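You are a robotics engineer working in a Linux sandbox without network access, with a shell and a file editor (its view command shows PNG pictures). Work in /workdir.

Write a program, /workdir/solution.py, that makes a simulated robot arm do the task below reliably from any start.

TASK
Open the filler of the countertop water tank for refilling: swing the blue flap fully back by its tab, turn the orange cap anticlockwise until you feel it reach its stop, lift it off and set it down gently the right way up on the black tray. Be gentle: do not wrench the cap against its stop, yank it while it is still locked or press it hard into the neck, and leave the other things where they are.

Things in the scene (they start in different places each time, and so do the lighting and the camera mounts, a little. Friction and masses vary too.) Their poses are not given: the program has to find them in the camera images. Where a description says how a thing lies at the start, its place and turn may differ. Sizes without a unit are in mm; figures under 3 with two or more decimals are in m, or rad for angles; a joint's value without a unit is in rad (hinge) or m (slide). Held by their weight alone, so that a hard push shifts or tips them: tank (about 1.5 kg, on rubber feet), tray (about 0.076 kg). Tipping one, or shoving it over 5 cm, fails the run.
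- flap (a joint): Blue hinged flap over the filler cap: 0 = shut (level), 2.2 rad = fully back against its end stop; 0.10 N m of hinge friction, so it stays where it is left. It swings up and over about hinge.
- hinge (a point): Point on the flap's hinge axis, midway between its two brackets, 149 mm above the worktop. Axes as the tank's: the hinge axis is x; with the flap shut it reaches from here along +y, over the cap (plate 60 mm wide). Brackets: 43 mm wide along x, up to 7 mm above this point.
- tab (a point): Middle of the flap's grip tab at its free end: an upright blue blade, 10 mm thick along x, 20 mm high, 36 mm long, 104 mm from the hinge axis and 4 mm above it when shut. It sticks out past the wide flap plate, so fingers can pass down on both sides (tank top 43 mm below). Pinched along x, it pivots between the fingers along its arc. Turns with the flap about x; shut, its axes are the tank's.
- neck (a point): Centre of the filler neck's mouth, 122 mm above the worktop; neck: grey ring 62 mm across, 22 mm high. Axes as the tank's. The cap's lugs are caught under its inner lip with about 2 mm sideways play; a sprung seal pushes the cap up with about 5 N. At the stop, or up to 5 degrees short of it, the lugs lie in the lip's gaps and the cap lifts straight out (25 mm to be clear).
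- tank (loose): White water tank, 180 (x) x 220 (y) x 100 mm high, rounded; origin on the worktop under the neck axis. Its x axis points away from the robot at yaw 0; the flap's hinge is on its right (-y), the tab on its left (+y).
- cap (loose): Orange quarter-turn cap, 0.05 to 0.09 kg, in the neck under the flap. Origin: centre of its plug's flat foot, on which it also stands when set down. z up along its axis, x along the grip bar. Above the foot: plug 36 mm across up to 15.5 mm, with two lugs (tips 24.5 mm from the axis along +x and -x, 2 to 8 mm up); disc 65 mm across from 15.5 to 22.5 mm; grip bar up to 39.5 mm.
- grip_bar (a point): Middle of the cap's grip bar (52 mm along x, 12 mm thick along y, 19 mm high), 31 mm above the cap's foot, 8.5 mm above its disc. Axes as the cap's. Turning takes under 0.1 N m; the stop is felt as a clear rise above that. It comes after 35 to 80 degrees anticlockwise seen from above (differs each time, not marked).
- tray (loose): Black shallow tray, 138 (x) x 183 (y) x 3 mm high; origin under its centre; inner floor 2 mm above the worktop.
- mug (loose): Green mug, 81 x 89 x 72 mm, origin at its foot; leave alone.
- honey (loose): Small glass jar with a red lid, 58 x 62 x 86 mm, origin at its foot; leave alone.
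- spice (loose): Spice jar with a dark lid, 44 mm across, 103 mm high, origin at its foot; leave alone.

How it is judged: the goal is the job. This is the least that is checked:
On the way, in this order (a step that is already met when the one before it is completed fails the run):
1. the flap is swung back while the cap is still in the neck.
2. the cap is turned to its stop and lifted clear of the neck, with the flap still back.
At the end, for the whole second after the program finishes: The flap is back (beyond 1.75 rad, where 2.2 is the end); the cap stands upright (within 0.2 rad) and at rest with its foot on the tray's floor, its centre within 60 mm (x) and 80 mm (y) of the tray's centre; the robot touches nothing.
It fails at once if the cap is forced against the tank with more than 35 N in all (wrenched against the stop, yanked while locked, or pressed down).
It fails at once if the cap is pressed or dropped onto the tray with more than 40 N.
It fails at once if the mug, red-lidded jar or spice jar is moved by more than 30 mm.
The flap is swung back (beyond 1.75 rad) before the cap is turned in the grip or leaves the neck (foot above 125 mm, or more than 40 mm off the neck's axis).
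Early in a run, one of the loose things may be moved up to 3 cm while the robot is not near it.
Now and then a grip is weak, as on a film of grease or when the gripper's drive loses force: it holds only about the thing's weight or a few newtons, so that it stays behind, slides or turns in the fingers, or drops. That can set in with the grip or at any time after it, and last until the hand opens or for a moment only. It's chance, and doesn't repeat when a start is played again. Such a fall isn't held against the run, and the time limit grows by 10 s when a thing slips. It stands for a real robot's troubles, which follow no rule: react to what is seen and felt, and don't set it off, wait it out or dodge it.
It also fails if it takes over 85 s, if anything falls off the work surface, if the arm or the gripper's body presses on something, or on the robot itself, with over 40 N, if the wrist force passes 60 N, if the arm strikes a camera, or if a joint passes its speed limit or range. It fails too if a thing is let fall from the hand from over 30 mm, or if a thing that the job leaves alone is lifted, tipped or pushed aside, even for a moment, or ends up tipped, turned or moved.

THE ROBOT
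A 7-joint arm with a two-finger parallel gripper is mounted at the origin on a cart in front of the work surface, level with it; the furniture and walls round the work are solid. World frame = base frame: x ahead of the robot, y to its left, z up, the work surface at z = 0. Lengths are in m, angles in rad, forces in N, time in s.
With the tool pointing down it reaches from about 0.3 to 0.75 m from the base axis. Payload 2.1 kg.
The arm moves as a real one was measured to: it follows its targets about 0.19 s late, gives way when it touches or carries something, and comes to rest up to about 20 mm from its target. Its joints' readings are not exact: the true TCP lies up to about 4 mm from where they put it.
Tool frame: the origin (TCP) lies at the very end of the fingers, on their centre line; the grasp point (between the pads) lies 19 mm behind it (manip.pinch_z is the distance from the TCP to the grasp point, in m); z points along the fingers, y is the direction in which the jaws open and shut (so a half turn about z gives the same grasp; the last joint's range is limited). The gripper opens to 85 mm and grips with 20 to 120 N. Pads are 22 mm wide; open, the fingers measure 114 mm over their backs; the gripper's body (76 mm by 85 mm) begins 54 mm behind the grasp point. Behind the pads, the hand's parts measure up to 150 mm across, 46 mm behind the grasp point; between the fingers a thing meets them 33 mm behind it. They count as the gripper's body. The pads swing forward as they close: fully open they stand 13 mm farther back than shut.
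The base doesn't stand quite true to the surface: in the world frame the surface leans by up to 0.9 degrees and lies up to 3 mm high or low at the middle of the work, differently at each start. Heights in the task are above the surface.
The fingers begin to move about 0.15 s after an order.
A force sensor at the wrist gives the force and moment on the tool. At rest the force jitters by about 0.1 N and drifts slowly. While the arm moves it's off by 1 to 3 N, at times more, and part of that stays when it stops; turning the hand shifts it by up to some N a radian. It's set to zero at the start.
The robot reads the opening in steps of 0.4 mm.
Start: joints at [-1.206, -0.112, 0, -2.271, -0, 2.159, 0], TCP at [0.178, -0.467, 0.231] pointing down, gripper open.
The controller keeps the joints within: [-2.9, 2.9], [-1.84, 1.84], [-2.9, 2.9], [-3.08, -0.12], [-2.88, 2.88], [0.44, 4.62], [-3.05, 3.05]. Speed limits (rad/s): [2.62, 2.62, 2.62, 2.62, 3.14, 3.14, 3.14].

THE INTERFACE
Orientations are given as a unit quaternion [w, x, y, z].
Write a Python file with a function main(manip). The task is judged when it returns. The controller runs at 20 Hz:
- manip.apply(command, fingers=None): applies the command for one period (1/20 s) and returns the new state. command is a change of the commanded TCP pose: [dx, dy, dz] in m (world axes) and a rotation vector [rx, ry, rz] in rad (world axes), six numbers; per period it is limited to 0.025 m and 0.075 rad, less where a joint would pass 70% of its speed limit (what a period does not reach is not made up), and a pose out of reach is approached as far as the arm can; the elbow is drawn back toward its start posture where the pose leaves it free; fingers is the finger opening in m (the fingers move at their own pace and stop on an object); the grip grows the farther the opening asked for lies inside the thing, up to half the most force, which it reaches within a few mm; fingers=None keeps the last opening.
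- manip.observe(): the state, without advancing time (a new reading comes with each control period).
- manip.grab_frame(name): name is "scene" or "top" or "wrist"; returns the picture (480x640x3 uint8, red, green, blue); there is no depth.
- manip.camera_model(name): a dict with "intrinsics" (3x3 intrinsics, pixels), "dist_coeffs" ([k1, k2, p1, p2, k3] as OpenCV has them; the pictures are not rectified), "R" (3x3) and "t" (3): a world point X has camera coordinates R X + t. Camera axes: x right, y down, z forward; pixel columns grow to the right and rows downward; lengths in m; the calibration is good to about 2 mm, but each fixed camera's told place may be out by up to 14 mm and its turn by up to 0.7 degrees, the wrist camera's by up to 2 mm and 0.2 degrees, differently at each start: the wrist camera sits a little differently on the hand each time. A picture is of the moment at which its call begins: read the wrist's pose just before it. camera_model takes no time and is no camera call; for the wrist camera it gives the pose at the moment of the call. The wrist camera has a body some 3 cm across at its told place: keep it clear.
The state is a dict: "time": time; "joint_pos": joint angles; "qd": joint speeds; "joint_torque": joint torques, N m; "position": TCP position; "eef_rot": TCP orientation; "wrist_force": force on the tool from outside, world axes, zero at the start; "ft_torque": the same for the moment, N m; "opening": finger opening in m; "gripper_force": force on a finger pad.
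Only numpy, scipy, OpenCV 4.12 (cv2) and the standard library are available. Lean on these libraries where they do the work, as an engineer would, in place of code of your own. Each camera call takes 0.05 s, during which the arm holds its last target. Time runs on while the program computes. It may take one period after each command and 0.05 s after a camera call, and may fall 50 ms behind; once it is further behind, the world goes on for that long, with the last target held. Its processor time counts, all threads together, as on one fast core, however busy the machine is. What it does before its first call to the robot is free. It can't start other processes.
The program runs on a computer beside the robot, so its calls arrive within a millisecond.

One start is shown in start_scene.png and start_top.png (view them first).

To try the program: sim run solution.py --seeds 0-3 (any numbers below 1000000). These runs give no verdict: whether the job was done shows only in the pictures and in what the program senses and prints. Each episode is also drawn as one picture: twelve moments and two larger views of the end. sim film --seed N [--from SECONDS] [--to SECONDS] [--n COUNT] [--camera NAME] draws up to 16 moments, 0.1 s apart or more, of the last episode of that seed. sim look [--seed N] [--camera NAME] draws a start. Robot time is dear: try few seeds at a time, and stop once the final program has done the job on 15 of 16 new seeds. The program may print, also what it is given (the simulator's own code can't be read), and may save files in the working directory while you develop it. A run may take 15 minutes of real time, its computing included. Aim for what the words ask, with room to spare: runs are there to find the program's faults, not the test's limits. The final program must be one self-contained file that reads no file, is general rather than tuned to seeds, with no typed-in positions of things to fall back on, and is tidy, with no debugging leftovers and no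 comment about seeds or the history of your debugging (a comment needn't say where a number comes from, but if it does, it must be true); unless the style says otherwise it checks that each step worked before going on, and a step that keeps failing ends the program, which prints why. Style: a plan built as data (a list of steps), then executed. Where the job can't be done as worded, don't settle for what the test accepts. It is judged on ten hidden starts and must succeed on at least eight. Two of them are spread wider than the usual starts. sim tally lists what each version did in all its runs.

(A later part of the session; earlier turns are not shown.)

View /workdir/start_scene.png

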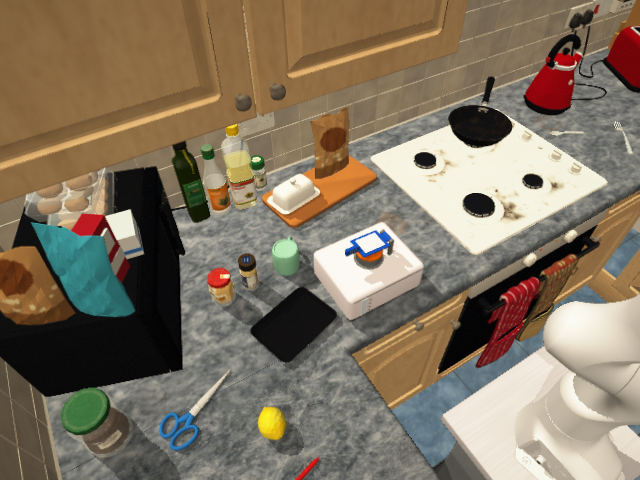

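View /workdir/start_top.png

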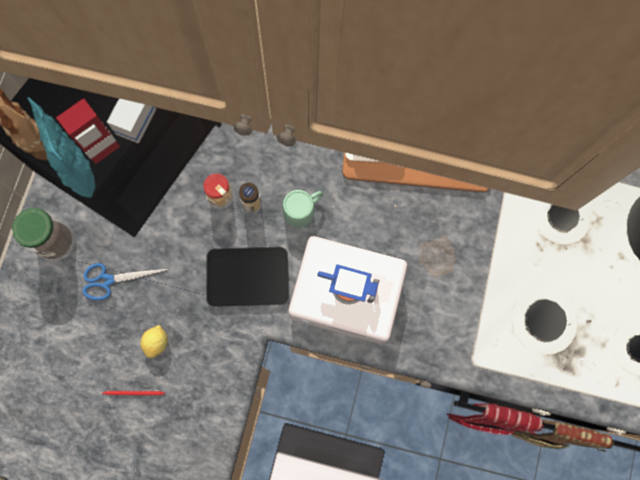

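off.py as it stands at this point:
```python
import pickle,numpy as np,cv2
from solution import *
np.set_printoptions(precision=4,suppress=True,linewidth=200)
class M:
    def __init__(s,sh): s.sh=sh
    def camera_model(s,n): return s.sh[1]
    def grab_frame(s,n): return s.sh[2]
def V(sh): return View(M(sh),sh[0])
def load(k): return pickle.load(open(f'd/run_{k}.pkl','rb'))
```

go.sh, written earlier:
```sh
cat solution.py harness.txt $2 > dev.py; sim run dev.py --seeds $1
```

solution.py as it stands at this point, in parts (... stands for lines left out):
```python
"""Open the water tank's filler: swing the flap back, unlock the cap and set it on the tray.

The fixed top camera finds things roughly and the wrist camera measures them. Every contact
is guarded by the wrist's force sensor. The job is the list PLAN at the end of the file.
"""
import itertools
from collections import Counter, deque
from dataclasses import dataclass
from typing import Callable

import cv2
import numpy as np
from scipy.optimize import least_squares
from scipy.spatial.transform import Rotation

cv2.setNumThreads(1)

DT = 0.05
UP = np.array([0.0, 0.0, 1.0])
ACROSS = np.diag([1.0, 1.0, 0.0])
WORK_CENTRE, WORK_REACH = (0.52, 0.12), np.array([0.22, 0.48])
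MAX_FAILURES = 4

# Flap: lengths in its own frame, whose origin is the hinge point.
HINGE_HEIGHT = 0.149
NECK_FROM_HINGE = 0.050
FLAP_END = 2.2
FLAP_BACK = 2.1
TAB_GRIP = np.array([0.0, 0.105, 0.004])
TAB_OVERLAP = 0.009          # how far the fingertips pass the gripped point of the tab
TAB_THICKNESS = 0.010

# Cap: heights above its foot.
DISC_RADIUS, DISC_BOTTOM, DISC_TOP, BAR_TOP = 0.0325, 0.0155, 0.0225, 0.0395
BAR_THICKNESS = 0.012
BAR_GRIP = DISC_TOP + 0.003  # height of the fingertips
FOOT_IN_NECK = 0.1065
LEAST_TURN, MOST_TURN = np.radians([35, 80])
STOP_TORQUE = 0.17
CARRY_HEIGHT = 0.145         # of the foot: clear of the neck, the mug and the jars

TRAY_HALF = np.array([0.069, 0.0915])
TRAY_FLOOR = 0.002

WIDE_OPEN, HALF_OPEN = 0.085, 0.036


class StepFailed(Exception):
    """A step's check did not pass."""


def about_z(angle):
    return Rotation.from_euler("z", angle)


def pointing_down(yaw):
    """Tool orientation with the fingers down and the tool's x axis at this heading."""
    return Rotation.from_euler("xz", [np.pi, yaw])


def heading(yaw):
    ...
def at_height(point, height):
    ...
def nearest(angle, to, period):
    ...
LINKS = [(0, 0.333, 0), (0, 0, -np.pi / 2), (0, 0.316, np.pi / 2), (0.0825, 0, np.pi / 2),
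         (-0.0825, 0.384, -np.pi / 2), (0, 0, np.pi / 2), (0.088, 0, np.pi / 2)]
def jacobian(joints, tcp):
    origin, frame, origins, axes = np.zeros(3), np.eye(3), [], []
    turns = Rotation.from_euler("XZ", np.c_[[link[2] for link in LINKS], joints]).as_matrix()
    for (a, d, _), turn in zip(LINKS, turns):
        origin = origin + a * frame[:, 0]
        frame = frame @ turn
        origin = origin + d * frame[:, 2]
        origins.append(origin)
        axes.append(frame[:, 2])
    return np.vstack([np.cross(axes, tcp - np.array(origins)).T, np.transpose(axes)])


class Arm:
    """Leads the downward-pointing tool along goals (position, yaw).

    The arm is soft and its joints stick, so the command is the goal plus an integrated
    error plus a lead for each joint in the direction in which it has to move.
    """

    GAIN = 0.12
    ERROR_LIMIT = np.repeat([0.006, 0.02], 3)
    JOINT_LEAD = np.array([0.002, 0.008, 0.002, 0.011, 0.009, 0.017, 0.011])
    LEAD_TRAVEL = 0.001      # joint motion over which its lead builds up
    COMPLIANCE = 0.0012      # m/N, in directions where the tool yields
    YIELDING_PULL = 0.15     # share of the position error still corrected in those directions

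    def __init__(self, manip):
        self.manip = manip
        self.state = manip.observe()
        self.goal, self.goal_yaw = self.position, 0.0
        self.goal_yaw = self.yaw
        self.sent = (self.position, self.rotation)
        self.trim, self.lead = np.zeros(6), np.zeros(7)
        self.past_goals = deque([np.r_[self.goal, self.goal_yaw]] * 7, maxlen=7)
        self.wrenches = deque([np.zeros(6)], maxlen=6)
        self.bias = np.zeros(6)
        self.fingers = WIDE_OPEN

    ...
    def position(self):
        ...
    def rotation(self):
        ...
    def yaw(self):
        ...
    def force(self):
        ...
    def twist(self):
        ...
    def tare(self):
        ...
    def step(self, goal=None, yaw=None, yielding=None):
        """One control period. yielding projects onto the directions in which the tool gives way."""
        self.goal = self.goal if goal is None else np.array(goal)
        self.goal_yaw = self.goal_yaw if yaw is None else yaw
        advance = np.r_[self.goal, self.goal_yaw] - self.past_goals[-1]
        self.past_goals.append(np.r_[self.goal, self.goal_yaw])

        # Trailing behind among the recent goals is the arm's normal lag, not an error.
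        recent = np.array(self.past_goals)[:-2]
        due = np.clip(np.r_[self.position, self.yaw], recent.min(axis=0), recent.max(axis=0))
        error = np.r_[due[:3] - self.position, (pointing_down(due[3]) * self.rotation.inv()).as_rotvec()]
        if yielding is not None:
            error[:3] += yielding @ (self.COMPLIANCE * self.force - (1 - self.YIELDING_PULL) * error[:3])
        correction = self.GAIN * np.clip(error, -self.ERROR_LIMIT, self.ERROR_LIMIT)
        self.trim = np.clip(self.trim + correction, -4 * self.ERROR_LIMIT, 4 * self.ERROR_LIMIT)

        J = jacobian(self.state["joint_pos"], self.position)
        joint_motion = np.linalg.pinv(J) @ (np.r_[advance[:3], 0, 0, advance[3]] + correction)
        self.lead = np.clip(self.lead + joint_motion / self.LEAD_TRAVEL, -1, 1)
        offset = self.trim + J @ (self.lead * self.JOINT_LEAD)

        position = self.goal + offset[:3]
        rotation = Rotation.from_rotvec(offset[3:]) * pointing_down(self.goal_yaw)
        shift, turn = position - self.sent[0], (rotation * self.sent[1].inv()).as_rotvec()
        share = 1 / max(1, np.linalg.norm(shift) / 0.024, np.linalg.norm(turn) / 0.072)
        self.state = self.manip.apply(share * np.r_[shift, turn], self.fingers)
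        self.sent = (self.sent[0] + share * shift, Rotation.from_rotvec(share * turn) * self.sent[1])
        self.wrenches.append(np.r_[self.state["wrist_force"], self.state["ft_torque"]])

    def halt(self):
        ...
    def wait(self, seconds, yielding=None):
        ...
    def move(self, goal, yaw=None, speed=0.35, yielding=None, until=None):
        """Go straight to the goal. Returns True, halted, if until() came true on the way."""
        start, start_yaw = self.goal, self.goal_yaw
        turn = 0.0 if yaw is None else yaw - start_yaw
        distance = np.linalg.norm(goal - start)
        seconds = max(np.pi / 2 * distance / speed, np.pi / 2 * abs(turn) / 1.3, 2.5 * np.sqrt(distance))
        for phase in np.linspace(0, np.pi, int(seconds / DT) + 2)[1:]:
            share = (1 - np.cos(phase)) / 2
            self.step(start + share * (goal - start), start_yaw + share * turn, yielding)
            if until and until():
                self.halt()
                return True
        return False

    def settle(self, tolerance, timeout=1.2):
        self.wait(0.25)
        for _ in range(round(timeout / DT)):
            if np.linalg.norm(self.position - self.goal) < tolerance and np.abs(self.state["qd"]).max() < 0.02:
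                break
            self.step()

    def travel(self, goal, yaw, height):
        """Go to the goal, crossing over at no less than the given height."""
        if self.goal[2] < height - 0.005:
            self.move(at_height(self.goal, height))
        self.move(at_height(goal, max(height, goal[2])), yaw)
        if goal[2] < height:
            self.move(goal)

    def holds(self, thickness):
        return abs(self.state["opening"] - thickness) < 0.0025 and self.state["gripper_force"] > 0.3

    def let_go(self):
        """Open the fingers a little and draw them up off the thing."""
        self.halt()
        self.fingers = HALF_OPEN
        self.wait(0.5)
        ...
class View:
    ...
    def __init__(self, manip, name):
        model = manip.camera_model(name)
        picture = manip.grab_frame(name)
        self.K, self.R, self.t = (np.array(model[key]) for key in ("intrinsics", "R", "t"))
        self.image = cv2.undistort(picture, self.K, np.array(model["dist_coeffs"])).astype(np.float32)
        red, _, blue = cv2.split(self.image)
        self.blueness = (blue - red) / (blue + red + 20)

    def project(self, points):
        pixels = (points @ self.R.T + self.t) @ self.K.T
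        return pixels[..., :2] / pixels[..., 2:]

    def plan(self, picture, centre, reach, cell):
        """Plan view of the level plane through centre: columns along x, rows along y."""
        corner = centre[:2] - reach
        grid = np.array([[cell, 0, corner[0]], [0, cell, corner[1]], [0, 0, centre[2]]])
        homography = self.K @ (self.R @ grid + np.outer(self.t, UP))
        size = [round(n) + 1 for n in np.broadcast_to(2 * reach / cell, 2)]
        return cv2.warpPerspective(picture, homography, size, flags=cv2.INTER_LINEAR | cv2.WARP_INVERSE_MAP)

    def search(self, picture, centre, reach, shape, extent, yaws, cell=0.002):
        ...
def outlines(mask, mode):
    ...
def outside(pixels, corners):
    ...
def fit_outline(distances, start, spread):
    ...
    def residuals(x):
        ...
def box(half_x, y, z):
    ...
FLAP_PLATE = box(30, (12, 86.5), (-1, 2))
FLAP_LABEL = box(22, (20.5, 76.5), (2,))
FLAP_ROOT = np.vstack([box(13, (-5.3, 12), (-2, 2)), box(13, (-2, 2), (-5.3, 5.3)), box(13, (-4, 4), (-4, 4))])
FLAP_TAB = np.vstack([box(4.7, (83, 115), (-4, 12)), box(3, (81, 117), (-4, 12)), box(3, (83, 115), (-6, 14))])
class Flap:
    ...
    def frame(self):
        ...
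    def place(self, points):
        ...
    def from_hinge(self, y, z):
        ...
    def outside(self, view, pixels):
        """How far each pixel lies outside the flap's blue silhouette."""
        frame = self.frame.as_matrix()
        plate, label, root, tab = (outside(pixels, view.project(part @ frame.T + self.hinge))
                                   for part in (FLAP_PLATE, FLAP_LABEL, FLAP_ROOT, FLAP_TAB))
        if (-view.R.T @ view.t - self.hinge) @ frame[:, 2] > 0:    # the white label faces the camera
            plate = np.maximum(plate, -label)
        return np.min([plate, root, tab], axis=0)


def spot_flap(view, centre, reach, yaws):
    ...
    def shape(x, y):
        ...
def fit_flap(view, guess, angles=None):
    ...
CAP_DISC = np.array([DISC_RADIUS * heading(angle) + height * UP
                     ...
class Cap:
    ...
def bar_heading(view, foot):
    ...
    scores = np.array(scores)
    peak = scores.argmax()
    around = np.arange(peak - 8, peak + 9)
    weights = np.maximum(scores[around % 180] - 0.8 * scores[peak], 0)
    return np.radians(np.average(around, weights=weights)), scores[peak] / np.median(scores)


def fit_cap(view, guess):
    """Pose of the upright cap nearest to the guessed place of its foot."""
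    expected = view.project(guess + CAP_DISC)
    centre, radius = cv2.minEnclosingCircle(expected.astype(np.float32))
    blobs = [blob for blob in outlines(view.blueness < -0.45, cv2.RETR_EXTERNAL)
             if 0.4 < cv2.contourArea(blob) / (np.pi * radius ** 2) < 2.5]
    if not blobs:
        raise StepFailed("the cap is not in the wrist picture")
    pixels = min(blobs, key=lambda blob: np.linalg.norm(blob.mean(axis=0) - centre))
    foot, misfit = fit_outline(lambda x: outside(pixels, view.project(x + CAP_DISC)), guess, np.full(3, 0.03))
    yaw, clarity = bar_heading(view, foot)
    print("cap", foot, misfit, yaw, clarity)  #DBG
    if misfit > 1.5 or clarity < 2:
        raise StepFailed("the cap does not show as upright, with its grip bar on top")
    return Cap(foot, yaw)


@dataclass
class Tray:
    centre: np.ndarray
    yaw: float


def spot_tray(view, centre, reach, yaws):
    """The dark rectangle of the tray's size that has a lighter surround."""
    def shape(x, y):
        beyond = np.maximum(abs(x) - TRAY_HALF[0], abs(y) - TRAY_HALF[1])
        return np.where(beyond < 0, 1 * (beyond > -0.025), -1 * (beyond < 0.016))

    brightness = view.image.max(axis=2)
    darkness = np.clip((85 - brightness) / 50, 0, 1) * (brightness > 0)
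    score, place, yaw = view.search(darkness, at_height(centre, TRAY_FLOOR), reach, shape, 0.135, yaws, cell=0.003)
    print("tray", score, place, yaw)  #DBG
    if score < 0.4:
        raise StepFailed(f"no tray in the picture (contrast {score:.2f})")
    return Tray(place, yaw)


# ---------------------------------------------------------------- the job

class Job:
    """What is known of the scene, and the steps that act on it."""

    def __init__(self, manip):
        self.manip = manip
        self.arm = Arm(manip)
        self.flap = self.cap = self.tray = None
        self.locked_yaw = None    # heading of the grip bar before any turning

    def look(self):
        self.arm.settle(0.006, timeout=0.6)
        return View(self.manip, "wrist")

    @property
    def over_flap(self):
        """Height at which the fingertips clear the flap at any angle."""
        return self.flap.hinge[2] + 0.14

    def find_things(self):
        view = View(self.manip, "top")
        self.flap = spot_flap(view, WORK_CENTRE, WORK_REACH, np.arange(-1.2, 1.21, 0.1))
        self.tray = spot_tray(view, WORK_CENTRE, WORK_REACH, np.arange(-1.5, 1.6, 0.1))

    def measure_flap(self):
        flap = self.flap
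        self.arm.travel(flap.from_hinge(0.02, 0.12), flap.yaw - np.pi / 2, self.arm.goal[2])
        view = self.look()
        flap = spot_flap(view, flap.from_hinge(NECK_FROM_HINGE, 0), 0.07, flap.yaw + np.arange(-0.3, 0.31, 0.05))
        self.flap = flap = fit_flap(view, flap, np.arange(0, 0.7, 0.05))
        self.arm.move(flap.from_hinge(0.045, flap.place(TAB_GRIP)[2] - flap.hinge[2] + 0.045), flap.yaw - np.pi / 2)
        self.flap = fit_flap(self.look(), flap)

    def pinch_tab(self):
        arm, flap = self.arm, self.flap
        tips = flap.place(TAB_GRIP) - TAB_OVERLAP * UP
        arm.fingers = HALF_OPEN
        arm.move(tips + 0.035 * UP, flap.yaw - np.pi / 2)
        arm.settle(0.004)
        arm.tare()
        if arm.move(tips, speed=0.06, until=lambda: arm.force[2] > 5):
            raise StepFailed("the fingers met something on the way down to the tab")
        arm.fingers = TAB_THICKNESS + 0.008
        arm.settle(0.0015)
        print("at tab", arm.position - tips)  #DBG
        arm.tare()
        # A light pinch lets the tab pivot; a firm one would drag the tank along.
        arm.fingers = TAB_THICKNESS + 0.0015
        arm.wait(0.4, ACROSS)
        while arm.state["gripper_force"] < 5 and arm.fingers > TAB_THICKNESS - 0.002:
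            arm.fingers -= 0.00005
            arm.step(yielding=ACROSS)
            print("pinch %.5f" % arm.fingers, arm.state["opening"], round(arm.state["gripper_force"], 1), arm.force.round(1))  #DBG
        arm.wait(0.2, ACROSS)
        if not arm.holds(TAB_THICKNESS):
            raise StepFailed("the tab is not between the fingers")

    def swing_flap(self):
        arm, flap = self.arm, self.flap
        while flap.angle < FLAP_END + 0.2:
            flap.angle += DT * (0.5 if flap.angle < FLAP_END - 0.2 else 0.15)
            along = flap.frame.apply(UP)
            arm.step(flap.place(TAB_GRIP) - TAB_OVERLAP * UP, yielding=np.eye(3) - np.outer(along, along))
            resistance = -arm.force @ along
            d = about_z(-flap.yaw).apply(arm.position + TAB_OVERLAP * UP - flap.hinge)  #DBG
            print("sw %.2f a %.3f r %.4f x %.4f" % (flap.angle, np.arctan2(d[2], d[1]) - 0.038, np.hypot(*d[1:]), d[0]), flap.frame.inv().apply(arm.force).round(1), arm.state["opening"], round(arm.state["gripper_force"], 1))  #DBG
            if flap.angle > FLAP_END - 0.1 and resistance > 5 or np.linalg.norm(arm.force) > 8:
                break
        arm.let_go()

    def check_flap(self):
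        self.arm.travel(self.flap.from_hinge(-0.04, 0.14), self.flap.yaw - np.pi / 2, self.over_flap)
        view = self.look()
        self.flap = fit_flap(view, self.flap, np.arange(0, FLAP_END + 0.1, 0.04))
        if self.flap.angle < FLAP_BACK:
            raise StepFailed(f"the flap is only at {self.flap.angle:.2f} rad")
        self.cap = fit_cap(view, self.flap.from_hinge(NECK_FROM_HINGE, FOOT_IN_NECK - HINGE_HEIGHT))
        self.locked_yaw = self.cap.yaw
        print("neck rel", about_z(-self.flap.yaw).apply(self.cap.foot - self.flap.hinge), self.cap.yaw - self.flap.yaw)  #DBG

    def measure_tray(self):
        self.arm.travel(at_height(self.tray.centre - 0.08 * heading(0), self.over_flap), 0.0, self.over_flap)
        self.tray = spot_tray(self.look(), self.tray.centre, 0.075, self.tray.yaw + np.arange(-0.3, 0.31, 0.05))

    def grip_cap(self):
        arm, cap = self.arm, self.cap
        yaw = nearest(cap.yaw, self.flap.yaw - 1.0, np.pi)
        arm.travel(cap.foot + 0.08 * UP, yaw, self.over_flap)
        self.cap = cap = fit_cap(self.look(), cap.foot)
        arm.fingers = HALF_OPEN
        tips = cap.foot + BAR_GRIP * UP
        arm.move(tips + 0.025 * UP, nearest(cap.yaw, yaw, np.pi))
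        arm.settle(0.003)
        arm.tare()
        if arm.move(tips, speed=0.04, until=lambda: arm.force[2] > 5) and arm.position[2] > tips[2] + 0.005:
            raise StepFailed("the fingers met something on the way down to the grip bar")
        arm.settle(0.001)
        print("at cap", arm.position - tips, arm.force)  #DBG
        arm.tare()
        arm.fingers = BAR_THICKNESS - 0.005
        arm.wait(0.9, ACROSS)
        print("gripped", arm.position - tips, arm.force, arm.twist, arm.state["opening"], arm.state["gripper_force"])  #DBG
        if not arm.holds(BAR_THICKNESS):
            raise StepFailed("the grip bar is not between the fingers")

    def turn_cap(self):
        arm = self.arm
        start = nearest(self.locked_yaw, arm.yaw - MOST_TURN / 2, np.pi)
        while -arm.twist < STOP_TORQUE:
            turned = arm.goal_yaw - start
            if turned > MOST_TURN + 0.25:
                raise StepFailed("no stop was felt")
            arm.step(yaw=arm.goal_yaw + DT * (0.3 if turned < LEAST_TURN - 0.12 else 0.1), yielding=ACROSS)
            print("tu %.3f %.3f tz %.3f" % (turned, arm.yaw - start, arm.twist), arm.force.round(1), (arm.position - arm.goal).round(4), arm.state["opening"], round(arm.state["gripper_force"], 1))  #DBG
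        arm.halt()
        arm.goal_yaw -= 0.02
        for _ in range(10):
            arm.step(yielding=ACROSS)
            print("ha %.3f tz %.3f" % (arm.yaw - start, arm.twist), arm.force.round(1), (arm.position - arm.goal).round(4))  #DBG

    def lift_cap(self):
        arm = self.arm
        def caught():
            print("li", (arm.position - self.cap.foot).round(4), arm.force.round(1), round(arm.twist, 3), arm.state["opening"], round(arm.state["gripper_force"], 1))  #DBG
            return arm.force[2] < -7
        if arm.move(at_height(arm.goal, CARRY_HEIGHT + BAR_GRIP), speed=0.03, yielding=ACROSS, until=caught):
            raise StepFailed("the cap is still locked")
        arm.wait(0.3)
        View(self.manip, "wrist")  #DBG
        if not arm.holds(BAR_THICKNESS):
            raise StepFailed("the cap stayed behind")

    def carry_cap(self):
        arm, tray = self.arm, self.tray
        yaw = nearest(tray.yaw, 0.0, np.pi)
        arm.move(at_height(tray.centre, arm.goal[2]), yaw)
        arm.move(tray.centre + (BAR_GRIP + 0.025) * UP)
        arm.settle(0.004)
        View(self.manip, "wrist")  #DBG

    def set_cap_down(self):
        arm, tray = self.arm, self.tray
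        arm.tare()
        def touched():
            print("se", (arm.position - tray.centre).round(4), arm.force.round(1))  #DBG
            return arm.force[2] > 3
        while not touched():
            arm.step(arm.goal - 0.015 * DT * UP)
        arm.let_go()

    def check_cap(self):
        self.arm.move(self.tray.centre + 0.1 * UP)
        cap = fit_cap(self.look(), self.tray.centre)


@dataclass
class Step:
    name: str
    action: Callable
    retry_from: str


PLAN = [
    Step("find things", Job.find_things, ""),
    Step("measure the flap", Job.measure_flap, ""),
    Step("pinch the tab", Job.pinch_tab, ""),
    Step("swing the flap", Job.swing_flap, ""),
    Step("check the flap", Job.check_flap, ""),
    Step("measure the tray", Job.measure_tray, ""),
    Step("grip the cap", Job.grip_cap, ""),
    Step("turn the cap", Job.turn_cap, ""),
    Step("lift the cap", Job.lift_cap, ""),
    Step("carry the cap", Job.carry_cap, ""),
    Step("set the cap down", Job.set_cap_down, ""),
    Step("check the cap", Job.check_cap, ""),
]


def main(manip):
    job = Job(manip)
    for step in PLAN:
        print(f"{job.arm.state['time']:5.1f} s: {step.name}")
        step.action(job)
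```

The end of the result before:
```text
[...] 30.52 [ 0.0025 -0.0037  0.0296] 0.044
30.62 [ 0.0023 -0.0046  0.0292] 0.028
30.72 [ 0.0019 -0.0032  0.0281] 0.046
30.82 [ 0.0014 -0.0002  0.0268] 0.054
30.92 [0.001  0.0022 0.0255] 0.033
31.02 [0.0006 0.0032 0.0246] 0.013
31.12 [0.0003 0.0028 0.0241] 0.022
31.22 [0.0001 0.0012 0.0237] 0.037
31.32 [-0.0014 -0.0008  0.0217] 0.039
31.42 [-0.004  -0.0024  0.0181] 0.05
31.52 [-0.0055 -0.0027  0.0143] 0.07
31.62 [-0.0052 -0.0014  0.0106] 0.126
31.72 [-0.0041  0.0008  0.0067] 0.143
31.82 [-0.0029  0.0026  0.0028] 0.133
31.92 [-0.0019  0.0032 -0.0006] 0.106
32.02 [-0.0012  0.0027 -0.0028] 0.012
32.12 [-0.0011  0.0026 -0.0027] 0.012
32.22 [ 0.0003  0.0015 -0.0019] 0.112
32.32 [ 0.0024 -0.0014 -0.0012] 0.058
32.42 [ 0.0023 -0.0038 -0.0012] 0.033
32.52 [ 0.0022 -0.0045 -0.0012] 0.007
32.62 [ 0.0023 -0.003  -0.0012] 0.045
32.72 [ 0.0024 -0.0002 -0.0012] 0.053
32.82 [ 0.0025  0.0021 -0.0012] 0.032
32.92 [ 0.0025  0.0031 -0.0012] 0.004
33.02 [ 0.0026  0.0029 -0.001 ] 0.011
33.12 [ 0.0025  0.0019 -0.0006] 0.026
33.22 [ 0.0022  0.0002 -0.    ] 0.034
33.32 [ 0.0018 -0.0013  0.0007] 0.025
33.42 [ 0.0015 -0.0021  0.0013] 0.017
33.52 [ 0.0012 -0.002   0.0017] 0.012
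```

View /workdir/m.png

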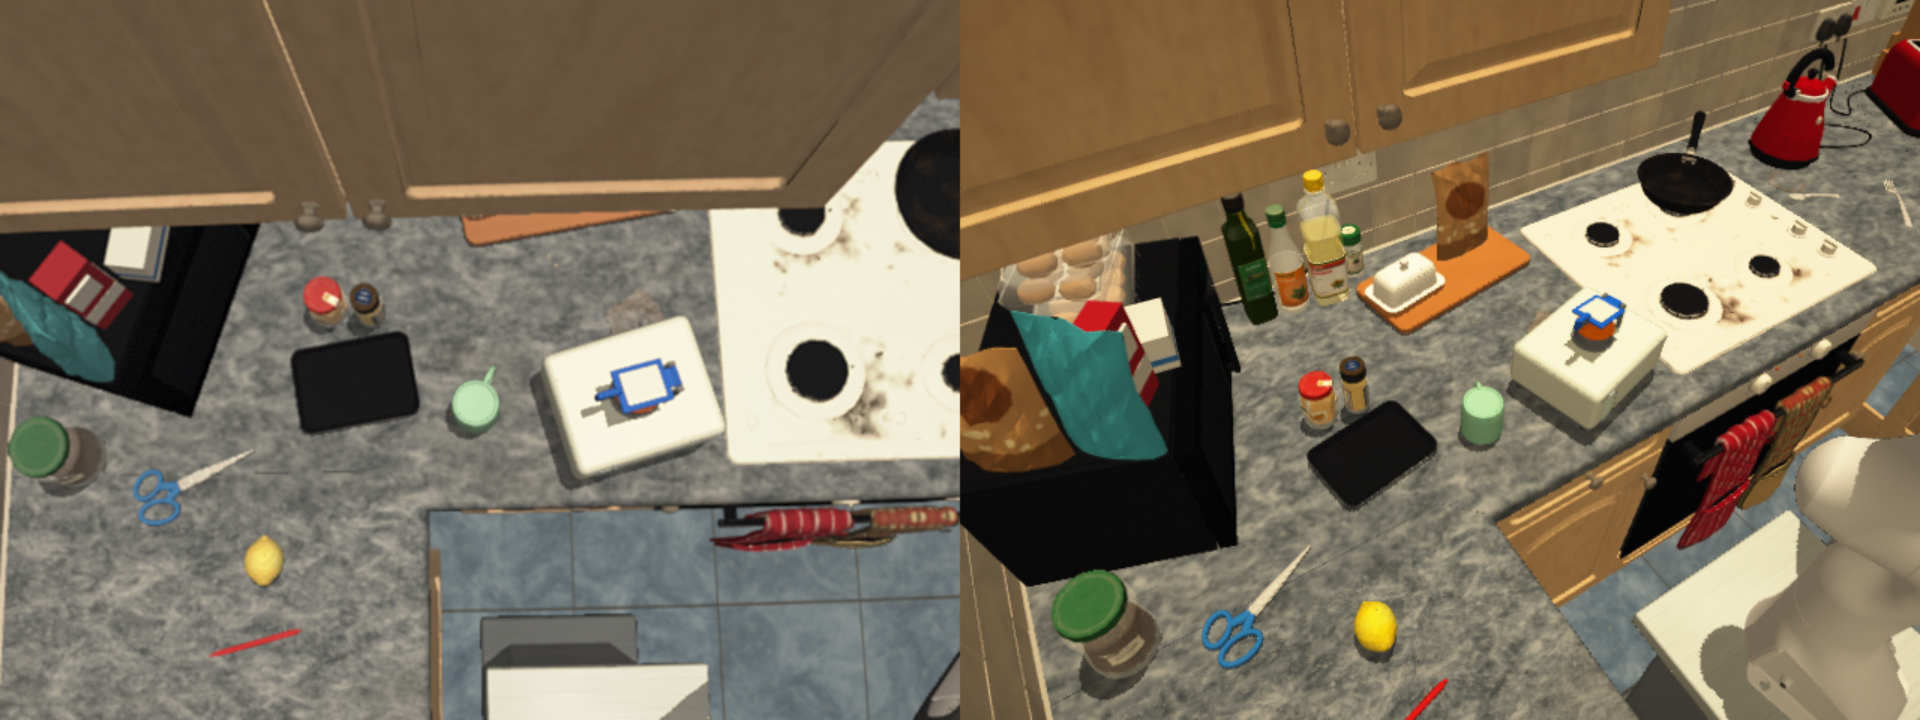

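```bash
cd /workdir; python3 - <<'E'
s=open('solution.py').read()
def rep(a,b):
    global s
    assert s.count(a)==1,a
    s=s.replace(a,b)
rep("from dataclasses import dataclass\n","from dataclasses import dataclass, replace\n")
rep("MAX_FAILURES = 4\n","""CUPBOARD_REACH = 0.56        # farthest x at which the raised wrist stays clear of the wall cupboards
OVER_THINGS = 0.185          # fingertip height that clears everything but the raised flap
MAX_FAILURES = 4
""")
rep("TAB_THICKNESS = 0.010\n","TAB_PINCH = 0.00965          # about 8 N: the tab can pivot, where a firm pinch would drag the tank\n")
rep("BAR_THICKNESS = 0.012\n","BAR_THICKNESS = 0.012\nBAR_SQUEEZE = 0.006\n")
rep("STOP_TORQUE = 0.17","STOP_TORQUE = 0.19")
rep('''    """A step's check did not pass."""
''','''    """A step's check did not pass."""


class Collision(Exception):
    """The hand ran into something on a move that should have been free."""
''')
rep("np.array([0.002, 0.008, 0.002, 0.011, 0.009, 0.017, 0.011])","np.array([0.0, 0.007, 0.0, 0.009, 0.0, 0.014, 0.011])")
rep("LEAD_TRAVEL = 0.001 ","LEAD_TRAVEL = 0.002 ")
rep("GAIN = 0.12","GAIN = 0.1")
rep('''    YIELDING_PULL = 0.15     # share of the position error still corrected in those directions
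''','''    YIELDING_PULL = 0.15     # share of the position error still corrected in those directions
    COLLISION_FORCE = 18.0
''')
rep('''                return True
        return False
''','''                return True
            if np.linalg.norm(self.force) > self.COLLISION_FORCE:
                self.halt()
                self.wait(0.5, np.eye(3))
                raise Collision(f"the hand ran into something at {self.position.round(3)}")
        return False
''')
rep('''    def holds(self, thickness):
        return abs(self.state["opening"] - thickness) < 0.0025 and self.state["gripper_force"] > 0.3
''','''    @property
    def empty(self):
        """Nothing has pressed on the pads for the last few periods."""
        return max(self.grips) < 0.05
''')
rep('''        self.bias = np.zeros(6)
''','''        self.grips = deque([0.0], maxlen=4)
        self.bias = np.zeros(6)
''')
rep('''self.state["ft_torque"]])
''','''self.state["ft_torque"]])
        self.grips.append(self.state["gripper_force"])
''')
rep("def settle(self, tolerance, timeout=1.2):","def settle(self, tolerance, timeout=0.8):")
rep('''        self.image = cv2.undistort''','''        self.origin = -self.R.T @ self.t
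        self.image = cv2.undistort''')
rep("(-view.R.T @ view.t - self.hinge)","(view.origin - self.hinge)")
rep('''    def plan(self, picture''','''    def locate(self, pixel, height):
        """The point at this height that is seen at the pixel."""
        ray = self.R.T @ np.linalg.solve(self.K, np.r_[pixel, 1])
        return self.origin + ray * (height - self.origin[2]) / ray[2]

    def plan(self, picture''')
s=s[:s.index("def fit_cap(")]+'''def fit_cap(view, guess):
    """Pose of the upright cap, trying the cap-sized orange patches nearest to the guess first."""
    disc_area = cv2.contourArea(cv2.convexHull(view.project(guess + CAP_DISC).astype(np.float32)))
    patches = [(view.locate(pixels.mean(axis=0), guess[2] + DISC_TOP) - DISC_TOP * UP, pixels)
               for pixels in outlines(view.blueness < -0.42, cv2.RETR_EXTERNAL)
               if 0.3 < cv2.contourArea(pixels) / disc_area < 3]
    for start, pixels in sorted(patches, key=lambda patch: np.linalg.norm(patch[0] - guess)):
        foot, misfit = fit_outline(lambda x: outside(pixels, view.project(x + CAP_DISC)), start, np.full(3, 0.05))
        yaw, clarity = bar_heading(view, foot)
        print("cap", foot, round(misfit, 2), round(yaw, 3), round(clarity, 1))  #DBG
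        if misfit < 1.6 and clarity > 2.5 and -0.02 < foot[2] < CARRY_HEIGHT:
            return Cap(foot, yaw)
    return None


@dataclass
class Tray:
    centre: np.ndarray
    yaw: float

    def holds(self, cap):
        offset = about_z(-self.yaw).apply(cap.foot - self.centre)
        return np.all(np.abs(offset[:2]) < TRAY_HALF - 0.028) and offset[2] < 0.02


def darkness(view):
    """1 where the picture is black for its exposure, falling to 0 for shadows and anything lighter."""
    brightness = view.image.max(axis=2)
    return np.clip((0.6 - brightness / float(np.median(brightness[::4, ::4]))) / 0.2, 0, 1)


def spot_tray(view, centre, reach, yaws):
    """The dark rectangle of the tray's size that has a lighter surround."""
    def shape(x, y):
        beyond = np.maximum(abs(x) - TRAY_HALF[0], abs(y) - TRAY_HALF[1])
        return np.where(beyond < 0, 1 * (beyond > -0.025), -1 * (beyond < 0.016))

    score, place, yaw = view.search(darkness(view), at_height(centre, TRAY_FLOOR), reach, shape, 0.135, yaws, 0.003)
    print("tray", round(score, 2), place, round(yaw, 2))  #DBG
    if score < 0.5:
        raise StepFailed(f"no tray in the picture (contrast {score:.2f})")
    return Tray(place, yaw)


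def bare_spot(view, tray):
    """Where to put the cap: on bare floor near the tray's middle, by preference on the robot's side."""
    reach, cell = 0.06, 0.002
    bare = view.plan(darkness(view), tray.centre, reach, cell) > 0.5
    room = cell * cv2.distanceTransform(bare.astype(np.uint8), cv2.DIST_L2, 3)
    y, x = cell * np.indices(room.shape) - reach
    merit = np.minimum(room, DISC_RADIUS) - 0.2 * np.hypot(x + 0.016, y)
    best = np.argmax(np.where(np.hypot(x, y) < 0.02, merit, -np.inf))
    return tray.centre + [x.flat[best], y.flat[best], 0]


# ---------------------------------------------------------------- the job

class Job:
    """What is known of the scene, and the steps that act on it."""

    def __init__(self, manip):
        self.manip = manip
        self.arm = Arm(manip)
        self.flap = self.tray = self.spot = None
        self.cap = None           # where the cap was last seen
        self.locked_cap = None    # the cap as it first sat in the neck
        self.stop_torque = STOP_TORQUE

    @property
    def over_flap(self):
        """Height at which the fingertips clear the flap at any angle."""
        return self.flap.hinge[2] + 0.14

    def cap_in_neck(self):
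        offset = self.cap.foot - self.locked_cap.foot
        return np.linalg.norm(offset[:2]) < 0.012 and offset[2] < 0.015

    def cap_off_tray(self):
        return not self.tray.holds(self.cap)

    def look_from(self, place, yaw):
        """Take the open hand there, over the flap if need be, and take a wrist picture."""
        sides = about_z(-self.flap.yaw).apply(np.array([self.arm.goal, place]) - self.flap.hinge)[:, 1]
        if np.linalg.norm((place - self.arm.goal)[:2]) < 0.03:
            self.arm.move(place, yaw)
        else:
            self.arm.travel(place, yaw, self.over_flap if sides.min() < NECK_FROM_HINGE / 2 else OVER_THINGS)
        return self.look()

    def look(self):
        self.arm.settle(0.008, timeout=0.4)
        return View(self.manip, "wrist")

    def survey(self, place):
        """A wide wrist picture of the worktop round the place."""
        return self.look_from(np.r_[min(place[0] - 0.07, CUPBOARD_REACH), place[1], self.over_flap], 0.0)

    def look_closely(self, foot, yaw):
        return self.look_from(at_height(foot, max(foot[2] + 0.08, 0.125)), yaw)

    def free_hand(self):
        if self.arm.fingers < WIDE_OPEN:
            self.arm.let_go()

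    def spot_things(self):
        self.arm.wait(DT)
        view = View(self.manip, "top")
        self.flap = spot_flap(view, WORK_CENTRE, WORK_REACH, np.arange(-1.2, 1.21, 0.1))
        self.tray = spot_tray(view, WORK_CENTRE, WORK_REACH, np.arange(-1.5, 1.6, 0.1))

    def measure_flap(self):
        arm, flap = self.arm, self.flap
        arm.travel(flap.from_hinge(0.02, 0.12), flap.yaw - np.pi / 2, OVER_THINGS)
        view = self.look()
        flap = spot_flap(view, flap.from_hinge(NECK_FROM_HINGE, 0), 0.07, flap.yaw + np.arange(-0.3, 0.31, 0.05))
        self.flap = flap = fit_flap(view, flap, np.arange(0, 0.7, 0.05))
        arm.move(at_height(flap.from_hinge(0.045, 0), flap.place(TAB_GRIP)[2] + 0.045), flap.yaw - np.pi / 2)
        self.flap = fit_flap(self.look(), flap)
        if np.linalg.norm(self.flap.hinge - flap.hinge) > 0.006:
            raise StepFailed("two pictures disagree on where the flap is")

    def pinch_tab(self):
        arm, flap = self.arm, self.flap
        tips = flap.place(TAB_GRIP) - TAB_OVERLAP * UP
        arm.fingers = HALF_OPEN
        arm.move(tips + 0.035 * UP, flap.yaw - np.pi / 2)
        arm.settle(0.005)
        arm.tare()
        if arm.move(tips, speed=0.05, until=lambda: arm.force[2] > 5):
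            raise StepFailed("the fingers met something on the way down to the tab")
        arm.fingers = TAB_PINCH + 0.01
        arm.settle(0.002)
        print("at tab", arm.position - tips)  #DBG
        arm.tare()
        arm.fingers = TAB_PINCH
        arm.wait(0.7, ACROSS)
        print("pinch", arm.state["opening"], round(arm.state["gripper_force"], 1), arm.force.round(1))  #DBG
        if arm.empty or arm.state["opening"] > TAB_PINCH + 0.003:
            raise StepFailed("the tab is not between the fingers")

    def swing_flap(self):
        """Lead the tab along its arc, giving way across it, until the end stop is felt."""
        arm, arc = self.arm, replace(self.flap)
        peak = 0  #DBG
        while arc.angle < FLAP_END + 0.4:    # the tab creeps a little in the pinch, so the hand goes farther
            near_end = arc.angle > FLAP_END - 0.05
            arc.angle += DT * (0.2 if near_end else 0.55)
            along = arc.frame.apply(UP)
            arm.step(arc.place(TAB_GRIP) - TAB_OVERLAP * UP, yielding=np.eye(3) - np.outer(along, along))
            peak = max(peak, np.linalg.norm(arm.force))  #DBG
            if arm.empty:
                raise StepFailed("the tab slipped out of the fingers")
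            if near_end and -arm.force @ along > 4.5 or np.linalg.norm(arm.force) > 8:
                break
        print("swung", round(arc.angle, 2), arc.frame.inv().apply(arm.force).round(1), "peak", round(peak, 1))  #DBG
        View(self.manip, "wrist")  #DBG
        arm.let_go()

    def view_flap(self):
        view = self.look_from(at_height(self.flap.from_hinge(-0.04, 0), self.over_flap), self.flap.yaw - np.pi / 2)
        self.flap = fit_flap(view, self.flap, np.arange(0, FLAP_END + 0.1, 0.04))
        self.cap = self.locked_cap = fit_cap(view, self.flap.from_hinge(NECK_FROM_HINGE, FOOT_IN_NECK - HINGE_HEIGHT))
        if self.flap.angle > FLAP_BACK and self.cap is None:
            raise StepFailed("the cap does not show in the neck")

    def confirm_flap(self):
        if self.flap.angle <= FLAP_BACK:
            raise StepFailed(f"the flap is only at {self.flap.angle:.2f} rad")

    def measure_tray(self):
        view = self.survey(self.tray.centre)
        self.tray = spot_tray(view, self.tray.centre, 0.075, self.tray.yaw + np.arange(-0.3, 0.31, 0.05))
        self.spot = bare_spot(view, self.tray)
        print("spot", self.spot - self.tray.centre)  #DBG

    def cap_misplaced(self):
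        """The cap has been handled since it was last seen."""
        return self.cap is None

    def find_cap(self):
        """Look where the hand last had the cap, then along its way from the neck to the tray."""
        here, neck = self.arm.goal, self.locked_cap.foot
        if np.linalg.norm((here - neck)[:2]) < 0.025:
            self.cap = fit_cap(self.look_closely(neck, self.arm.goal_yaw), neck)
        for place in (here, neck, self.spot):
            if self.cap is None:
                self.cap = fit_cap(self.survey(place), at_height(place, FOOT_IN_NECK / 2))
        if self.cap is None:
            raise StepFailed("the cap is nowhere to be seen standing upright")

    def grip_cap(self):
        arm, seen = self.arm, self.cap
        self.cap = None
        yaw = nearest(seen.yaw, np.arctan2(seen.foot[1], seen.foot[0]) - 1.0, np.pi)    # leaves room to turn
        cap = fit_cap(self.look_closely(seen.foot, yaw), seen.foot)
        if cap is None or np.linalg.norm(cap.foot - seen.foot) > 0.04:
            raise StepFailed("the cap is not where it was seen")
        tips = cap.foot + BAR_GRIP * UP
        arm.fingers = HALF_OPEN
        arm.move(at_height(tips, max(tips[2] + 0.025, 0.11)), nearest(cap.yaw, yaw, np.pi))
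        arm.settle(0.004)
        arm.tare()
        if arm.move(tips, speed=0.04, until=lambda: arm.force[2] > 4) and arm.position[2] > tips[2] + 0.005:
            raise StepFailed("the fingers met something on the way down to the grip bar")
        arm.settle(0.002)
        print("at cap", arm.position - tips, arm.force.round(1))  #DBG
        arm.tare()
        arm.fingers = BAR_SQUEEZE
        arm.wait(0.8, ACROSS)
        print("gripped", arm.position - tips, arm.force.round(1), arm.state["opening"], round(arm.state["gripper_force"], 1))  #DBG
        self.check_grip()

    def check_grip(self):
        opening, grip = self.arm.state["opening"], max(self.arm.grips)
        if abs(opening - BAR_THICKNESS) > 0.003 or grip < 15:
            raise StepFailed(f"no firm grip on the bar ({1000 * opening:.1f} mm, {grip:.0f} N)")

    def turn_cap(self):
        """Turn anticlockwise, slowly wherever the stop may come, and ease off as soon as it is felt."""
        arm = self.arm
        start = nearest(self.locked_cap.yaw, arm.yaw - MOST_TURN / 2, np.pi)
        tw = []  #DBG
        while -arm.twist < self.stop_torque:
            turned = arm.goal_yaw - start
            if turned > MOST_TURN + 0.25:
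                raise StepFailed("no stop was felt")
            arm.step(yaw=arm.goal_yaw + DT * (0.35 if turned < LEAST_TURN - 0.15 else 0.11), yielding=ACROSS)
            tw.append(np.r_[arm.force, arm.twist])  #DBG
            self.check_grip()
        arm.halt()
        print(f"        stop felt after {np.degrees(arm.yaw - start):.0f} degrees")
        arm.goal_yaw -= 0.02
        for _ in range(6):  #DBG
            arm.step(yielding=ACROSS); tw.append(np.r_[arm.force, arm.twist])  #DBG
        print("turn median", np.median(tw, axis=0).round(2), "peak", np.abs(tw).max(axis=0).round(2))  #DBG
        self.check_grip()

    def lift_cap(self):
        arm = self.arm
        top = at_height(arm.goal, max(CARRY_HEIGHT + BAR_GRIP, arm.goal[2] + 0.01))
        if self.from_neck:
            stopped = arm.move(top, speed=0.03, yielding=ACROSS, until=lambda: arm.force[2] < -7 or arm.empty)
        else:
            stopped = arm.move(top, speed=0.15, until=lambda: arm.empty)
        print("lifted", arm.position - top, arm.force.round(1), arm.state["opening"], round(arm.state["gripper_force"], 1))  #DBG
        if arm.empty:
            raise StepFailed("the cap stayed behind")
        if stopped:
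            self.stop_torque = min(self.stop_torque + 0.05, 0.3)
            raise StepFailed("the cap is still locked")

    def carry_cap(self):
        arm, spot = self.arm, self.spot
        yaw = nearest(self.tray.yaw, 0.0, np.pi)    # the hand's width lies along the tray, clear of its neighbours
        for goal in (np.r_[min(spot[0], CUPBOARD_REACH), spot[1], arm.goal[2]], spot + (BAR_GRIP + 0.028) * UP):
            if arm.move(goal, yaw, until=lambda: arm.empty):
                raise StepFailed("the cap fell from the fingers")
        arm.settle(0.006, timeout=0.4)

    def set_cap_down(self):
        arm = self.arm
        floor = self.spot[2] + BAR_GRIP
        arm.tare()
        while arm.force[2] < (3 if arm.position[2] < floor + 0.012 else 6):
            if arm.empty:
                raise StepFailed("the cap fell from the fingers")
            if arm.position[2] < floor - 0.02:
                raise StepFailed("the tray's floor was not felt")
            arm.step(arm.goal - 0.015 * DT * UP)
        print("touch", arm.position - self.spot - BAR_GRIP * UP, arm.force.round(1), round(arm.state["gripper_force"], 1))  #DBG
        arm.let_go()

    def confirm_cap(self):
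        self.cap = fit_cap(self.look_closely(self.spot, self.arm.goal_yaw), self.spot)
        if self.cap is None or self.cap_off_tray():
            raise StepFailed("the cap is not standing on the tray")


@dataclass
class Step:
    name: str
    action: Callable
    retry_from: str | None = None    # the step to go back to after a failure; by default this one
    only_if: Callable | None = None


PLAN = [
    Step("spot the flap and the tray", Job.spot_things),
    Step("measure the flap", Job.measure_flap),
    Step("pinch the tab", Job.pinch_tab, retry_from="view the flap"),
    Step("swing the flap back", Job.swing_flap, retry_from="view the flap"),
    Step("view the flap", Job.view_flap),
    Step("confirm the flap is back", Job.confirm_flap, retry_from="pinch the tab"),
    Step("measure the tray", Job.measure_tray),
    Step("find the cap again", Job.find_cap, only_if=Job.cap_misplaced),
    Step("grip the cap", Job.grip_cap, retry_from="find the cap again", only_if=Job.cap_off_tray),
    Step("turn the cap to its stop", Job.turn_cap, retry_from="find the cap again", only_if=Job.cap_in_neck),
    Step("lift the cap", Job.lift_cap, retry_from="find the cap again", only_if=Job.cap_off_tray),
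    Step("carry the cap to the tray", Job.carry_cap, retry_from="find the cap again", only_if=Job.cap_off_tray),
    Step("set the cap down", Job.set_cap_down, retry_from="find the cap again", only_if=Job.cap_off_tray),
    Step("confirm the cap is on the tray", Job.confirm_cap, retry_from="find the cap again", only_if=Job.cap_off_tray),
]


def execute(plan, job):
    """Run the steps in order, going back after a failure. Returns the closing message."""
    names = [step.name for step in plan]
    failures = Counter()
    index = 0
    while index < len(plan):
        step = plan[index]
        index += 1
        if step.only_if and not step.only_if(job):
            continue
        print(f"{job.arm.state['time']:5.1f} s {step.name}")
        try:
            step.action(job)
        except StepFailed as failure:
            print(f"        failed: {failure}")
            job.free_hand()
            failures[step.name] += 1
            if failures[step.name] == MAX_FAILURES:
                return f"Gave up: '{step.name}' failed {MAX_FAILURES} times, last because {failure}."
            index = names.index(step.retry_from or step.name)
    return "Done: the flap is back and the cap stands on the tray."


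def main(manip):
    try:
        print(execute(PLAN, Job(manip)))
    except Collision as collision:
        print(f"Gave up: {collision}.")
'''
# keep the last sighting of the cap, and flag it as stale once it has been handled
rep('''        self.locked_cap = None    # the cap as it first sat in the neck
''','''        self.locked_cap = None    # the cap as it first sat in the neck
        self.cap_handled = False
''')
rep("        return self.cap is None\n","        return self.cap_handled\n")
rep('''        if np.linalg.norm((here - neck)[:2]) < 0.025:
            self.cap = fit_cap(self.look_closely(neck, self.arm.goal_yaw), neck)
        for place in (here, neck, self.spot):
            if self.cap is None:
                self.cap = fit_cap(self.survey(place), at_height(place, FOOT_IN_NECK / 2))
        if self.cap is None:
            raise StepFailed("the cap is nowhere to be seen standing upright")
''','''        cap = None
        if np.linalg.norm((here - neck)[:2]) < 0.025:
            cap = fit_cap(self.look_closely(neck, self.arm.goal_yaw), neck)
        for place in (here, neck, self.spot):
            cap = cap or fit_cap(self.survey(place), at_height(place, FOOT_IN_NECK / 2))
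        if cap is None:
            raise StepFailed("the cap is nowhere to be seen standing upright")
        self.cap = cap
''')
rep('''        self.cap = None
        yaw = nearest(seen''','''        self.cap_handled = True
        yaw = nearest(seen''')
rep('''        tips = cap.foot + BAR_GRIP * UP
''','''        self.cap = cap
        tips = cap.foot + BAR_GRIP * UP
''')
rep("if self.from_neck:","if self.cap_in_neck():")
rep('''        self.cap = fit_cap(self.look_closely(self.spot, self.arm.goal_yaw), self.spot)
        if self.cap is None or self.cap_off_tray():''','''        cap = fit_cap(self.look_closely(self.spot, self.arm.goal_yaw), self.spot)
        if cap is None or not self.tray.holds(cap):''')
rep('''        for _ in range(6):  #DBG
            arm.step(yielding=ACROSS); tw.append(np.r_[arm.force, arm.twist])  #DBG
''','''        arm.wait(0.3, ACROSS)
        tw += [np.r_[(w - arm.bias)[:3], (w - arm.bias)[5]] for w in arm.wrenches]  #DBG
''')
rep("import itertools\nfrom collections import Counter, deque","import itertools\nfrom collections import Counter, deque")
open('solution.py','w').write(s)
E
python3 -c "
from off import *
l,s=load(54428)
for i in range(1,7):
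  v=V((s[0][0],s[0][1],cv2.imread(f'pics/look_{i}.png')[:,:,::-1].copy())); T=spot_tray(v,WORK_CENTRE, WORK_REACH, np.arange(-1.5, 1.6, 0.1))
v=V(s[4]); T=spot_tray(v,[.495,.474],.075,np.arange(-.4,.2,.05)); print(bare_spot(v,T)-T.centre, fit_cap(v,np.array([.45,.5,.05])))
for i,g in ((3,[.5,0,.05]),(5,[.52,-.02,.105]),(8,[.5,.48,0])): print(fit_cap(V(s[i]),np.array(g)))
" && sh go.sh 3-6
```

```text
tray 0.87 [0.57  0.366 0.002] 0.3
tray 0.8 [0.495 0.474 0.002] -0.1
tray 0.88 [0.54  0.42  0.002] 0.1
tray 0.88 [0.438 0.315 0.002] 0.2
tray 0.88 [0.552 0.363 0.002] 0.0
tray 0.89 [0.534 0.36  0.002] 0.3
tray 0.84 [0.507 0.483 0.002] -0.1
cap [ 0.3119  0.4908 -0.0431] 2.19 2.057 2.5
[-0.014 -0.004  0.   ] None
cap [ 0.5225 -0.0209  0.1056] 0.55 0.542 9.6
Cap(foot=array([ 0.5225, -0.0209,  0.1056]), yaw=np.float64(0.5424593884006162))
cap [ 0.5194 -0.0186  0.1059] 0.98 0.558 6.9
Cap(foot=array([ 0.5194, -0.0186,  0.1059]), yaw=np.float64(0.5582131115138492))
cap [0.5048 0.4833 0.0093] 0.92 3.037 6.5
Cap(foot=array([0.5048, 0.4833, 0.0093]), yaw=np.float64(3.036812054257286))
seed 3: ran (46.57 s, 0.07 s of it while the program computed)
  peaks (forces smoothed over 0.04 s; joint_speed as a share of its limit): {'wrist_N': 7.36, 'joint_speed': 0.29}
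  printed:
      0.0 s spot the flap and the tray
    tray 0.86 [0.516 0.402 0.002] 0.2
      0.1 s measure the flap
    flap [0.5314 0.0181 0.1495 0.034  0.1028] 0.3857302426309559
    flap [0.5305 0.019  0.1491 0.0359 0.1262] 0.52418614299404
      5.0 s pinch the tab
    at tab [ 0.0012  0.0003 -0.0018]
    pinch 0.009828 13.0 [-1.3  0.3 -2. ]
      9.6 s swing the flap back
    swung 2.37 [-0.8  0.3 -5.1] peak 5.2
     15.4 s view the flap
    flap [0.5323 0.0163 0.1461 0.0148 2.2273] 0.3651911663441467
    cap [0.5313 0.0668 0.1045] 0.49 0.918 4.7
     16.7 s confirm the flap is back
     16.7 s measure the tray
    tray 0.83 [0.546 0.408 0.002] 0.15
    spot [-0.016  0.     0.   ]
     19.3 s grip the cap
    cap [0.5292 0.0679 0.1057] 0.98 0.918 33.8
    at cap [-0.0015  0.0004  0.0002] [-0.1 -0.1  0.3]
    gripped [-0.0009  0.0005 -0.0007] [-1.1 -0.1 -0.1] 0.010206000000000002 60.9
     26.7 s turn the cap to its stop
            stop felt after 72 degrees
    turn median [-0.43  0.07 -2.48 -0.07] peak [2.92 1.44 5.58 0.3 ]
     35.7 s lift the cap
    lifted [0.0001 0.0026 0.0005] [ 0.1  0.5 -0.4] 0.010206000000000002 60.8
     37.5 s carry the cap to the tray
     40.6 s set the cap down
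    touch [-0.0008 -0.0004 -0.0021] [-0.9 -0.8  3.4] 61.2
     44.2 s confirm the cap is on the tray
    cap [0.5286 0.4076 0.0054] 0.69 0.148 30.6
    Done: the flap is back and the cap stands on the tray.
    saved 46767
seed 4: ran (56.22 s, 0.07 s of it while the program computed)
  peaks (forces smoothed over 0.04 s; joint_speed as a share of its limit): {'wrist_N': 9.8, 'joint_speed': 0.41}
  printed:
      0.0 s spot the flap and the tray
    tray 0.85 [0.453 0.309 0.002] 0.1
      0.1 s measure the flap
    flap [ 0.553   0.0449  0.1548 -0.2685  0.0893] 0.374626565498005
    flap [ 0.5521  0.0458  0.1539 -0.2675  0.1002] 0.5367254759792672
      5.1 s pinch the tab
    at tab [0.002  0.0003 0.0025]
    pinch 0.009828 8.1 [0.3 0.7 1.3]
      9.7 s swing the flap back
    swung 2.37 [ 1.1  1.9 -5.9] peak 6.3
     15.6 s view the flap
    flap [ 0.5536  0.0425  0.1511 -0.2606  2.2211] 0.48041872791060314
    cap [0.567  0.0913 0.1079] 0.46 0.63 16.7
     17.2 s confirm the flap is back
     17.2 s measure the tray
    tray 0.84 [0.495 0.3   0.002] 0.1
    spot [-0.016  0.     0.   ]
     20.1 s grip the cap
    cap [0.5641 0.0934 0.1088] 1.09 0.634 16.3
    at cap [0.0004 0.0009 0.0017] [-0.1 -0.5  0. ]
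    gripped [0.0012 0.0004 0.0022] [-1.1 -0.5  3.8] 0.010584000000000001 61.0
     25.8 s turn the cap to its stop
            stop felt after 66 degrees
    turn median [-0.04  0.11  5.9  -0.03] peak [1.91 1.03 8.02 0.2 ]
     33.8 s lift the cap
    lifted [-0.0002  0.0003 -0.0317] [ 3.4  1.2 -8.4] 0.010584000000000001 59.3
            failed: the cap is still locked
     36.1 s find the cap again
    cap [0.5636 0.0993 0.1073] 2.65 1.716 18.3
    cap [0.5728 0.0961 0.1047] 1.4 1.862 5.3
     39.3 s grip the cap
    cap [0.5655 0.0973 0.1175] 1.19 1.779 21.8
    at cap [0.0037 0.0014 0.0019] [ 0.5 -0.1  0.2]
    gripped [ 0.0001  0.0005 -0.0006] [-1.3 -0.2  2. ] 0.010206000000000002 60.9
     44.9 s turn the cap to its stop
            stop felt after 72 degrees
    turn median [-1.2  -0.56  2.06 -0.15] peak [1.62 1.13 2.69 0.34]
     46.5 s lift the cap
    lifted [-0.0008 -0.0009  0.0002] [ 0.   0.  -0.3] 0.010206000000000002 60.5
     48.0 s carry the cap to the tray
     51.2 s set the cap down
    touch [ 0.0003 -0.      0.0068] [-1.2 -0.8  4. ] 60.9
     54.0 s confirm the cap is on the tray
    cap [0.4841 0.3    0.0086] 0.82 0.155 11.8
    Done: the flap is back and the cap stands on the tray.
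    saved 86477
seed 5: ran (48.35 s, 0.05 s of it while the program computed)
  peaks (forces smoothed over 0.04 s; joint_speed as a share of its limit): {'wrist_N': 5.9, 'joint_speed': 0.34}
  printed:
      0.0 s spot the flap and the tray
    tray 0.86 [0.558 0.354 0.002] 0.0
      0.1 s measure the flap
    flap [ 0.5313 -0.1046  0.1467 -0.1468  0.1898] 0.44278847172853375
    flap [ 0.5305 -0.1036  0.146  -0.1448  0.2069] 0.5389390507900202
      4.5 s pinch the tab
    at tab [ 0.002  -0.0004 -0.0013]
    pinch 0.009828 9.9 [-2.1  0.6 -1.7]
      9.1 s swing the flap back
    swung 2.38 [-1.1  1.3 -5.3] peak 5.5
     14.8 s view the flap
    flap [ 0.532  -0.1061  0.1424 -0.1455  2.2385] 0.3435641273648571
    cap [ 0.5395 -0.0557  0.1032] 0.57 0.656 31.0
     16.1 s confirm the flap is back
     16.1 s measure the tray
    tray 0.88 [0.54  0.372 0.002] -0.05
    spot [-0.016  0.     0.   ]
     19.1 s grip the cap
    cap [ 0.5379 -0.0553  0.1035] 0.9 0.653 5.0
    at cap [-0.0006  0.0006 -0.0014] [0.1 0.1 0.7]
    gripped [ 0.0003  0.0025 -0.0001] [-1.3  0.8  3.5] 0.010584000000000001 61.0
     27.2 s turn the cap to its stop
            stop felt after 77 degrees
    turn median [-0.41  0.41  2.02 -0.05] peak [1.59 0.91 4.58 0.32]
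     37.0 s lift the cap
    lifted [-0.0071  0.0006 -0.0023] [-1.  -0.1 -0.8] 0.010584000000000001 60.6
     39.1 s carry the cap to the tray
     42.6 s set the cap down
    touch [-0.0011 -0.0005  0.0003] [-0.6 -0.6  3.2] 60.9
     46.0 s confirm the cap is on the tray
    cap [0.5241 0.3722 0.0072] 0.78 3.093 23.5
    Done: the flap is back and the cap stands on the tray.
    saved 44269
seed 6: ran (45.05 s)
  peaks (forces smoothed over 0.04 s; joint_speed as a share of its limit): {'wrist_N': 7.08, 'joint_speed': 0.31}
  printed:
      0.0 s spot the flap and the tray
    tray 0.86 [0.504 0.336 0.002] 0.4
      0.1 s measure the flap
    flap [ 0.4895 -0.1038  0.1569 -0.0943  0.095 ] 0.36615235657515655
    flap [ 0.4889 -0.1029  0.1565 -0.093   0.1067] 0.4362013414016701
      4.3 s pinch the tab
    at tab [ 0.001   0.0001 -0.0019]
    pinch 0.009828 7.8 [-1.   0.4 -2.3]
      8.9 s swing the flap back
    swung 2.37 [ 0.5  1.  -4.6] peak 5.0
     14.8 s view the flap
    flap [ 0.4903 -0.1059  0.1528 -0.0791  2.2227] 0.47751027832515547
    cap [ 0.4947 -0.0556  0.1111] 0.54 0.921 17.4
     16.4 s confirm the flap is back
     16.4 s measure the tray
    tray 0.88 [0.54  0.342 0.002] 0.35
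    spot [-0.016  0.     0.   ]
     19.3 s grip the cap
    cap [ 0.4929 -0.0542  0.113 ] 0.96 0.918 9.2
    at cap [-0.0012  0.0001 -0.0002] [-0.2  0.3  0.2]
    gripped [-0.0008  0.0002 -0.0006] [-1.2  0.2  0.5] 0.010206000000000002 61.5
     26.6 s turn the cap to its stop
            stop felt after 65 degrees
    turn median [-0.49  0.11 -3.35 -0.06] peak [3.58 1.33 5.95 0.33]
     34.5 s lift the cap
    lifted [-0.0035  0.0049 -0.0017] [-1.2  1.3 -0.7] 0.010206000000000002 61.4
     36.0 s carry the cap to the tray
     39.4 s set the cap down
    touch [-0.0006 -0.0005  0.0041] [-0.7 -1.   3.5] 61.9
     42.5 s confirm the cap is on the tray
    cap [0.5228 0.341  0.0117] 0.82 0.354 11.6
    Done: the flap is back and the cap stands on the tray.
    saved 96651
seed 3 drawn, picture: /workdir/pics/film_9_3.png
seed 4 drawn, picture: /workdir/pics/film_9_4.png
seed 5 drawn, picture: /workdir/pics/film_9_5.png
seed 6 drawn, picture: /workdir/pics/film_9_6.png
4 run
```

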